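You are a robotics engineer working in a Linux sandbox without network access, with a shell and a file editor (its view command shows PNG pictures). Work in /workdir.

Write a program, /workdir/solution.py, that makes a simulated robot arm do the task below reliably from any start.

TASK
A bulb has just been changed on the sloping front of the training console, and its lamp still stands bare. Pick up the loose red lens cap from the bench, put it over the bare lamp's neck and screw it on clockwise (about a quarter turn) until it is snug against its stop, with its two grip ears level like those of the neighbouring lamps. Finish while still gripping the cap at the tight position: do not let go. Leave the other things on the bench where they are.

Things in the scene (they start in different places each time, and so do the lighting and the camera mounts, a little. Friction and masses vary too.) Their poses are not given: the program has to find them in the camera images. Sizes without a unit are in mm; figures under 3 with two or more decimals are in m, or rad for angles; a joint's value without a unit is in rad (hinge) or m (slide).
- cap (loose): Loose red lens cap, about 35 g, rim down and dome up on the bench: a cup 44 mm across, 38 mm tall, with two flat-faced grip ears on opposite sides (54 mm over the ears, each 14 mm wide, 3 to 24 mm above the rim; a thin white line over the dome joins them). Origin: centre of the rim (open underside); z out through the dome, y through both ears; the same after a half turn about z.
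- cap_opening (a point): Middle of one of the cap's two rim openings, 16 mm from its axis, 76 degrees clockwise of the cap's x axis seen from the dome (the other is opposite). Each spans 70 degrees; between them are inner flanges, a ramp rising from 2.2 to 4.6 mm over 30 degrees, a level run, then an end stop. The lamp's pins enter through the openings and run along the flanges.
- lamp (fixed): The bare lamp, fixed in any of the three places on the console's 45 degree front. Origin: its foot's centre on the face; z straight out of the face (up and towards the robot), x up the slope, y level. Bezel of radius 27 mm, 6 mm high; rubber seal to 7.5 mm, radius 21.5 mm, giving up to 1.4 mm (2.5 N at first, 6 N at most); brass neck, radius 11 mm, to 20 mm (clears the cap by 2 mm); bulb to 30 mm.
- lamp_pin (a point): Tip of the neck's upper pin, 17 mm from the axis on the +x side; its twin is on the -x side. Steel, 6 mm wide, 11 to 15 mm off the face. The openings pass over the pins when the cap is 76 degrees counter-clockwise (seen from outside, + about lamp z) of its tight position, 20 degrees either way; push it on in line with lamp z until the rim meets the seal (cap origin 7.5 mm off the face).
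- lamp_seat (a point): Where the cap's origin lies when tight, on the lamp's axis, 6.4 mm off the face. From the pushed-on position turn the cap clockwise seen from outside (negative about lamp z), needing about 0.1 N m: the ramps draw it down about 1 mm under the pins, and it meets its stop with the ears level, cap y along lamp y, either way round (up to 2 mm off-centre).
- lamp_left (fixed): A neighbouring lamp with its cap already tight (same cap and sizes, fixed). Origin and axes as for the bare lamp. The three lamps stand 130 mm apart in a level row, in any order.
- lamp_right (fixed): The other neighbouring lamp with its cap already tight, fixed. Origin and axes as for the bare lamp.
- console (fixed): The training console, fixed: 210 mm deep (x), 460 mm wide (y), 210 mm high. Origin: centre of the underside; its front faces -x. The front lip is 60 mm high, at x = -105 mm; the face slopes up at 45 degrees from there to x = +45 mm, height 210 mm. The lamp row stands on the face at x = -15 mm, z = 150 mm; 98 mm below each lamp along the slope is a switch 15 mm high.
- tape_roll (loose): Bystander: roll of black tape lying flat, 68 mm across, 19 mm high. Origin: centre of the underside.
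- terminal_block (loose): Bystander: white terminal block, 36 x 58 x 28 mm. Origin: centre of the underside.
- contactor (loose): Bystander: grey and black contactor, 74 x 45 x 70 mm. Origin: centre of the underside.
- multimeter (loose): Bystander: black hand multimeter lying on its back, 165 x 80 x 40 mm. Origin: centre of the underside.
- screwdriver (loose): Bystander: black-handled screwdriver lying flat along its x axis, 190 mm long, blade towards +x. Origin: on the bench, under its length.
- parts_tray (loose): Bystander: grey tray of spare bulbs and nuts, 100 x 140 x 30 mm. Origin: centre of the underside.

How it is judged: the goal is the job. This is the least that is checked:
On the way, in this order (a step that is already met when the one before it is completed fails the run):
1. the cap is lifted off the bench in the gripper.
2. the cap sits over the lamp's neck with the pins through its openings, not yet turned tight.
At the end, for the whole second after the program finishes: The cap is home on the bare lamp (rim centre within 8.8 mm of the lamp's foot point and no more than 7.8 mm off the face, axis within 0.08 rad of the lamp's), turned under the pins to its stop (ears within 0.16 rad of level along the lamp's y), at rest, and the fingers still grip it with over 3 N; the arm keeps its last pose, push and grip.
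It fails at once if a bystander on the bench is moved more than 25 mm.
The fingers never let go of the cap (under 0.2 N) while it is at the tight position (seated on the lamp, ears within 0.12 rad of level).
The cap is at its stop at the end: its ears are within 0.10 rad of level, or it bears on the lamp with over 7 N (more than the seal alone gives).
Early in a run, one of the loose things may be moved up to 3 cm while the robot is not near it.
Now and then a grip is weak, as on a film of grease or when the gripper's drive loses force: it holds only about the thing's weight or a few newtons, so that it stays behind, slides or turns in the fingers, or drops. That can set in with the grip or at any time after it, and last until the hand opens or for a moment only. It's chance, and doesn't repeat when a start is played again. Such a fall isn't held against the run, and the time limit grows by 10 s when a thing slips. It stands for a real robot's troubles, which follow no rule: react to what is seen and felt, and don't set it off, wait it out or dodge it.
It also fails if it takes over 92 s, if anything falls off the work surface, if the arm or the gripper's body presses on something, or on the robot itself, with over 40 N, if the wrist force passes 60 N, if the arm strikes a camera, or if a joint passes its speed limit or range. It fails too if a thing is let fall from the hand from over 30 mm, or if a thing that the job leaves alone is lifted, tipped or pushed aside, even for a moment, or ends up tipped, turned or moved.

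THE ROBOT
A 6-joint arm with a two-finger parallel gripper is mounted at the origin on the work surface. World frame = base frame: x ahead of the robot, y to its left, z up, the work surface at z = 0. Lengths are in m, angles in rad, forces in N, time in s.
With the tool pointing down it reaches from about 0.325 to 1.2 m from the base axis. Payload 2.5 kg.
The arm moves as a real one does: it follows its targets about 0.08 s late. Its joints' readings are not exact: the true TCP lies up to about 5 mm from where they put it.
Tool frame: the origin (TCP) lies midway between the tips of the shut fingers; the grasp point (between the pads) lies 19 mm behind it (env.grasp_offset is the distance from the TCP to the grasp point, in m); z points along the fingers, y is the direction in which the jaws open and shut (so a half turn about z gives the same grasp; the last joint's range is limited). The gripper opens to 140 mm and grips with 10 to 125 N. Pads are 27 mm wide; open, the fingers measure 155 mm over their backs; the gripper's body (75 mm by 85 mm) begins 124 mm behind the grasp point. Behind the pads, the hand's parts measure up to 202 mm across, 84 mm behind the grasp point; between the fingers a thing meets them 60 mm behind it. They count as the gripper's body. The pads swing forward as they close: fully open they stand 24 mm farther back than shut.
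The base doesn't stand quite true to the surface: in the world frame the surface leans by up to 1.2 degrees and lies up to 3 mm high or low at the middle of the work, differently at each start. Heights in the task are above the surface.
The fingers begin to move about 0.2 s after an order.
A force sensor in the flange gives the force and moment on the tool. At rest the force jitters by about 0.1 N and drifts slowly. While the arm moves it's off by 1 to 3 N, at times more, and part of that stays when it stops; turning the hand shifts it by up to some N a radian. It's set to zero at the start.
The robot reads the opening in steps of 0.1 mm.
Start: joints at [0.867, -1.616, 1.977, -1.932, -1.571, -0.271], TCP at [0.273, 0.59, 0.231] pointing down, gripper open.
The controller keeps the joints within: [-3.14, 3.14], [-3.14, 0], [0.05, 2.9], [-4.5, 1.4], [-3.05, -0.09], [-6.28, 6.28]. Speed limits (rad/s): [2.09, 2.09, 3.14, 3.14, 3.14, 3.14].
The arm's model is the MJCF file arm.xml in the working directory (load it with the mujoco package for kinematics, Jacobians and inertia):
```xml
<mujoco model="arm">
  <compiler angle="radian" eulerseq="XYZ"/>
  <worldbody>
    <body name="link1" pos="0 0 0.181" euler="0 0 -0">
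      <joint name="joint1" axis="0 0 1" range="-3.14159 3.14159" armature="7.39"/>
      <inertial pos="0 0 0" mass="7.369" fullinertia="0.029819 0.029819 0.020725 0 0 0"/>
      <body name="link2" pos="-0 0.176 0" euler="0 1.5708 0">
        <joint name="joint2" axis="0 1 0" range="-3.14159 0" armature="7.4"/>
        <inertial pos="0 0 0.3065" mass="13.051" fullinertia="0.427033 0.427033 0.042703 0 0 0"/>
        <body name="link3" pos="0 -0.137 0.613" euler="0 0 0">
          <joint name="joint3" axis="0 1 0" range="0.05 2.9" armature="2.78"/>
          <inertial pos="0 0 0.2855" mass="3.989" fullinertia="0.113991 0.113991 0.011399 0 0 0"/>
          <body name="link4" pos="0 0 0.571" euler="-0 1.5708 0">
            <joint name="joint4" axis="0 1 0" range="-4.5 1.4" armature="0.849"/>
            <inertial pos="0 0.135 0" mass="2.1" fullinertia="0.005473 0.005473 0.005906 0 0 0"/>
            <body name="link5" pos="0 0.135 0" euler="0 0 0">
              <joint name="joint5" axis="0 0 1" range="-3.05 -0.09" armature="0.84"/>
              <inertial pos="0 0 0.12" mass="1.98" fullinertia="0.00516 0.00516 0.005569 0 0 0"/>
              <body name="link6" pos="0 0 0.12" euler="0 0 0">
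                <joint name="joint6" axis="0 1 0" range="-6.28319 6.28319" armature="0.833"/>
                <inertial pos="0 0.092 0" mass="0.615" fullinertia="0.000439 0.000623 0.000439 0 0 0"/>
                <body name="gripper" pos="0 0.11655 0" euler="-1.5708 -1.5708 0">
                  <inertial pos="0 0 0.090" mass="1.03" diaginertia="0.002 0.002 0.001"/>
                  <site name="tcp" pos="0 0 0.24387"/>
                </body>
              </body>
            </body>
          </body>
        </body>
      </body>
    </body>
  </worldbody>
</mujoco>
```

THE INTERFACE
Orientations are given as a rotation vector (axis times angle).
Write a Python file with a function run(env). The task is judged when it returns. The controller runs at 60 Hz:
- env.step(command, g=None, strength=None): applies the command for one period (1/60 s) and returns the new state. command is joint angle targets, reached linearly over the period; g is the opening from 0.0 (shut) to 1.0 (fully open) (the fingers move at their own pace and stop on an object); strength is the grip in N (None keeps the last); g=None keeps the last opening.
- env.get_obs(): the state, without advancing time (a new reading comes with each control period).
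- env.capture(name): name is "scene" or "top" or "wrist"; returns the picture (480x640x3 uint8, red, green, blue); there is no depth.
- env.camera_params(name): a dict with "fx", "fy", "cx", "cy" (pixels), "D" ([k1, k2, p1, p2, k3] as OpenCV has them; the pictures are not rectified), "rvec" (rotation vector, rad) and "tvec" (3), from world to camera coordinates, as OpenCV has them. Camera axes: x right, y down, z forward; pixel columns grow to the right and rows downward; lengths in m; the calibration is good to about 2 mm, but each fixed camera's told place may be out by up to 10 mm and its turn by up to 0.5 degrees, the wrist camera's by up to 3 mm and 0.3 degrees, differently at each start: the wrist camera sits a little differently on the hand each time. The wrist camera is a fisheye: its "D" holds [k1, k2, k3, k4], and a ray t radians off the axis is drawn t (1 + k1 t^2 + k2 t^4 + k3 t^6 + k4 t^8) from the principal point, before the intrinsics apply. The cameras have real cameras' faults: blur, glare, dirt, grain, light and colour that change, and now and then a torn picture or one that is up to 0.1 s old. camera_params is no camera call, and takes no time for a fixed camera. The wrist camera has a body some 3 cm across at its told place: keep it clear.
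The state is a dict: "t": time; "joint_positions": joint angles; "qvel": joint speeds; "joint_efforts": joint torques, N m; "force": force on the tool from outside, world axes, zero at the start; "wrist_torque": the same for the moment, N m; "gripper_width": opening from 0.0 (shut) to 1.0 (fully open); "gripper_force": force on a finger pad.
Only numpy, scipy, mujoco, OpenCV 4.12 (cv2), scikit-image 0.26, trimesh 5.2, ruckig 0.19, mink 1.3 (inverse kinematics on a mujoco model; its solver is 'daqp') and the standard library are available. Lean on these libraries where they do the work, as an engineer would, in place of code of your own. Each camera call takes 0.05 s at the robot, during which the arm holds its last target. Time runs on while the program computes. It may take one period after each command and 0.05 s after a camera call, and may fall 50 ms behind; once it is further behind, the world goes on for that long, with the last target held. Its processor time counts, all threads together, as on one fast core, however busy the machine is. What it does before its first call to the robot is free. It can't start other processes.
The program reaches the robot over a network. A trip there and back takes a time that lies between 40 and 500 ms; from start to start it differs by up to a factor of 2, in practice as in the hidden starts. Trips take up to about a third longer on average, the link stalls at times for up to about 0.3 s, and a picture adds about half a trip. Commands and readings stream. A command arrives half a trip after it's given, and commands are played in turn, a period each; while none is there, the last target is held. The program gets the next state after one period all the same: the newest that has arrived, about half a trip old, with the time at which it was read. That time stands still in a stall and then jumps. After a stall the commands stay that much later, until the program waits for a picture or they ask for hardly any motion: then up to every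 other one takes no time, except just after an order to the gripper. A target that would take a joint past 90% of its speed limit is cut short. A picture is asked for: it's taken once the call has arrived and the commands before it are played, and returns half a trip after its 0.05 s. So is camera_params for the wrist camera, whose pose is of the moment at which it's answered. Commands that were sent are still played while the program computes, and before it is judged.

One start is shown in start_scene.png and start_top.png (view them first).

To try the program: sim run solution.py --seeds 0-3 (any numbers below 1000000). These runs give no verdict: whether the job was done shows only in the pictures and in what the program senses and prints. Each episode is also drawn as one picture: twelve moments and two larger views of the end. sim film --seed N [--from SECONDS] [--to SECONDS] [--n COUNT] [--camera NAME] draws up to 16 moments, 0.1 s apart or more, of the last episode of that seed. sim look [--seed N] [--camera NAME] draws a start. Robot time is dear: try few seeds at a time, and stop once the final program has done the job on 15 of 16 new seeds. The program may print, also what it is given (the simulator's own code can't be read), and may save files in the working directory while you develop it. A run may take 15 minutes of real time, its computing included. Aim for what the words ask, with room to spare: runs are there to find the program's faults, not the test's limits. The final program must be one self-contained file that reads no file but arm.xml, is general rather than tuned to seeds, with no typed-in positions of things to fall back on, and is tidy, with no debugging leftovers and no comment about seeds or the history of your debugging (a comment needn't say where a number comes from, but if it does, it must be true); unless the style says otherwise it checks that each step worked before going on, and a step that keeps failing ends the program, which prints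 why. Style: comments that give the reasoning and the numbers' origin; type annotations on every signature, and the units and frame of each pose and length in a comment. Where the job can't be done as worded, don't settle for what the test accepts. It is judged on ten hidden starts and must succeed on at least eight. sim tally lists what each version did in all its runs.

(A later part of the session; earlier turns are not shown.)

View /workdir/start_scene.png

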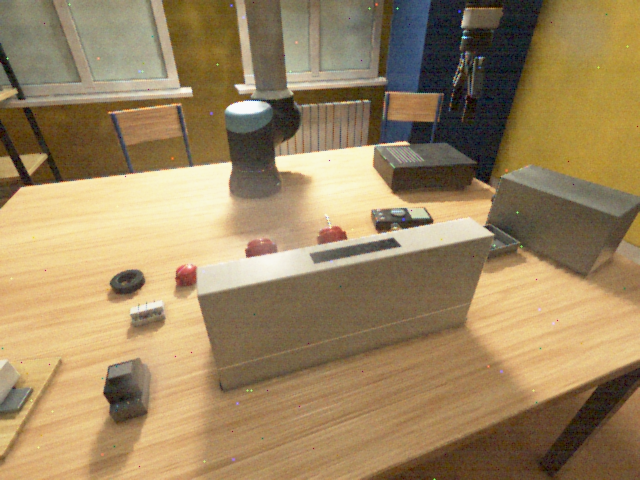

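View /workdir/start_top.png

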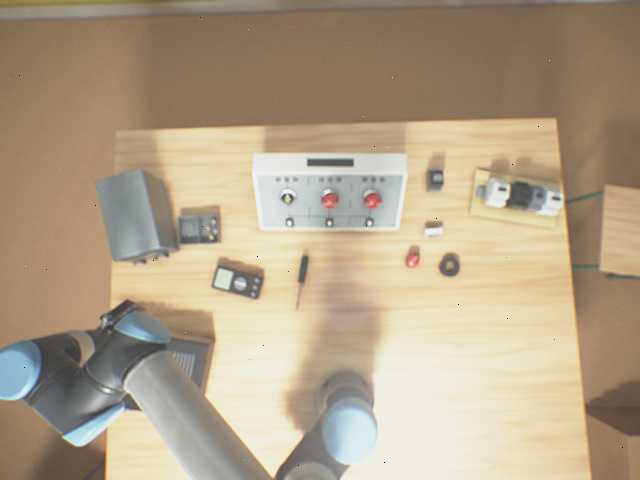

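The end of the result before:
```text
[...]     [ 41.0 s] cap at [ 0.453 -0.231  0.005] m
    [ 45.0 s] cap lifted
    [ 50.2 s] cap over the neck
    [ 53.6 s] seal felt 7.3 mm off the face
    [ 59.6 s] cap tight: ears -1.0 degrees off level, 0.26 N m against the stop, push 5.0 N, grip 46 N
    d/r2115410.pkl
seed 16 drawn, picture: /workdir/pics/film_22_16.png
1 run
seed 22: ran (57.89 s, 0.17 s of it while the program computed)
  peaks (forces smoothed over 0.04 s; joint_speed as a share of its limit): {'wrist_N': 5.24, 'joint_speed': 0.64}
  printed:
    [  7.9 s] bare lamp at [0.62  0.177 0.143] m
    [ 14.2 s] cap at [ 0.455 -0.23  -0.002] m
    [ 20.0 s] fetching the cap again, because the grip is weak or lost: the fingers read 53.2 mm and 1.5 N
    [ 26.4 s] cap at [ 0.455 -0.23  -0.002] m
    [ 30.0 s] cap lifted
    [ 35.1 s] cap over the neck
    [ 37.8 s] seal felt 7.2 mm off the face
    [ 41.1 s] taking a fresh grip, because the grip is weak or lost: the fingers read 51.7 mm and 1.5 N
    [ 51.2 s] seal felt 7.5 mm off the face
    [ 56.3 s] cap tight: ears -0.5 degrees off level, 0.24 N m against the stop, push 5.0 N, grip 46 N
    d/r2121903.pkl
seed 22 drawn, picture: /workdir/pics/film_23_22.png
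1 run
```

```bash
cd /workdir; sim run solution.py --seeds 1000-1007
```

```text
seed 1000: ran (34.07 s, 0.08 s of it while the program computed)
  peaks (forces smoothed over 0.04 s; joint_speed as a share of its limit): {'wrist_N': 5.67, 'joint_speed': 0.65}
  printed:
    [  8.6 s] bare lamp at [ 0.616 -0.04   0.147] m
    [ 15.3 s] cap at [ 0.463 -0.229  0.   ] m
    [ 19.0 s] cap lifted
    [ 24.2 s] cap over the neck
    [ 27.0 s] seal felt 7.4 mm off the face
    [ 32.5 s] cap tight: ears 0.3 degrees off level, 0.26 N m against the stop, push 5.8 N, grip 46 N
seed 1001: ran (60.37 s, 0.08 s of it while the program computed)
  peaks (forces smoothed over 0.04 s; joint_speed as a share of its limit): {'wrist_N': 44.42, 'joint_speed': 0.64}
  printed:
    [  9.9 s] bare lamp at [ 0.659 -0.1    0.142] m
    [ 17.0 s] cap at [ 0.429 -0.335 -0.006] m
    [ 21.1 s] cap lifted
    [ 24.1 s] looking again, because the cap's white line has moved 1.8 mm in the fingers
    [ 32.6 s] fetching the cap again, because the cap's white line has moved 1.8 mm in the fingers
    [ 39.9 s] cap at [ 0.43  -0.336 -0.006] m
    [ 43.9 s] cap lifted
    [ 49.1 s] cap over the neck
    [ 52.5 s] seal felt 7.5 mm off the face
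    [ 58.6 s] cap tight: ears -0.5 degrees off level, 0.29 N m against the stop, push 5.5 N, grip 46 N
seed 1002: ran (34.08 s, 0.09 s of it while the program computed)
  peaks (forces smoothed over 0.04 s; joint_speed as a share of its limit): {'wrist_N': 5.56, 'joint_speed': 0.63}
  printed:
    [  8.2 s] bare lamp at [0.626 0.064 0.148] m
    [ 14.7 s] cap at [ 0.568 -0.333  0.003] m
    [ 18.6 s] cap lifted
    [ 23.7 s] cap over the neck
    [ 26.9 s] seal felt 6.4 mm off the face
    [ 32.5 s] cap tight: ears -0.8 degrees off level, 0.25 N m against the stop, push 5.3 N, grip 46 N
seed 1003: ran (37.37 s, 0.07 s of it while the program computed)
  peaks (forces smoothed over 0.04 s; joint_speed as a share of its limit): {'wrist_N': 5.68, 'joint_speed': 0.65}
  printed:
    [  9.5 s] bare lamp at [ 0.627 -0.078  0.145] m
    [ 16.4 s] cap at [ 0.579 -0.361 -0.007] m
    [ 20.5 s] cap lifted
    [ 25.7 s] cap over the neck
    [ 29.3 s] seal felt 7.0 mm off the face
    [ 35.7 s] cap tight: ears -0.7 degrees off level, 0.24 N m against the stop, push 5.6 N, grip 46 N
seed 1004: ran (37.13 s, 0.09 s of it while the program computed)
  peaks (forces smoothed over 0.04 s; joint_speed as a share of its limit): {'wrist_N': 5.49, 'joint_speed': 0.65}
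  printed:
    [ 10.0 s] bare lamp at [ 0.599 -0.088  0.145] m
    [ 16.5 s] cap at [ 0.414 -0.216 -0.006] m
    [ 20.6 s] cap lifted
    [ 25.6 s] cap over the neck
    [ 29.4 s] seal felt 7.1 mm off the face
    [ 35.4 s] cap tight: ears -0.8 degrees off level, 0.24 N m against the stop, push 5.1 N, grip 46 N
seed 1005: ran (42.13 s, 0.08 s of it while the program computed)
  peaks (forces smoothed over 0.04 s; joint_speed as a share of its limit): {'wrist_N': 5.32, 'joint_speed': 0.63}
  printed:
    [  9.0 s] bare lamp at [0.611 0.111 0.146] m
    [ 15.9 s] cap at [ 0.453 -0.349 -0.007] m
    [ 19.9 s] cap lifted
    [ 25.4 s] cap over the neck
    [ 25.6 s] taking a fresh grip, because the grip is weak or lost: the fingers read 53.9 mm and 3.2 N
    [ 34.5 s] seal felt 6.6 mm off the face
    [ 40.4 s] cap tight: ears -0.7 degrees off level, 0.27 N m against the stop, push 5.3 N, grip 46 N
seed 1006: ran (35.58 s, 0.08 s of it while the program computed)
  peaks (forces smoothed over 0.04 s; joint_speed as a share of its limit): {'wrist_N': 5.8, 'joint_speed': 0.64}
  printed:
    [  8.4 s] bare lamp at [0.624 0.083 0.147] m
    [ 15.4 s] cap at [ 0.544 -0.29  -0.009] m
    [ 19.4 s] cap lifted
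    [ 24.9 s] cap over the neck
    [ 28.1 s] seal felt 6.5 mm off the face
    [ 34.0 s] cap tight: ears -1.2 degrees off level, 0.32 N m against the stop, push 4.9 N, grip 46 N
seed 1007: ran (33.47 s, 0.08 s of it while the program computed)
  peaks (forces smoothed over 0.04 s; joint_speed as a share of its limit): {'wrist_N': 5.2, 'joint_speed': 0.65}
  printed:
    [  7.6 s] bare lamp at [0.626 0.234 0.144] m
    [ 14.4 s] cap at [ 0.441 -0.376 -0.002] m
    [ 18.2 s] cap lifted
    [ 23.8 s] cap over the neck
    [ 26.6 s] seal felt 7.3 mm off the face
    [ 31.9 s] cap tight: ears -0.9 degrees off level, 0.30 N m against the stop, push 5.1 N, grip 46 N
seed 1000 drawn, picture: /workdir/pics/film_31_1000.png
seed 1001 drawn, picture: /workdir/pics/film_31_1001.png
seed 1002 drawn, picture: /workdir/pics/film_31_1002.png
seed 1003 drawn, picture: /workdir/pics/film_31_1003.png
seed 1004 drawn, picture: /workdir/pics/film_31_1004.png
seed 1005 drawn, picture: /workdir/pics/film_31_1005.png
seed 1006 drawn, picture: /workdir/pics/film_31_1006.png
seed 1007 drawn, picture: /workdir/pics/film_31_1007.png
8 run
```

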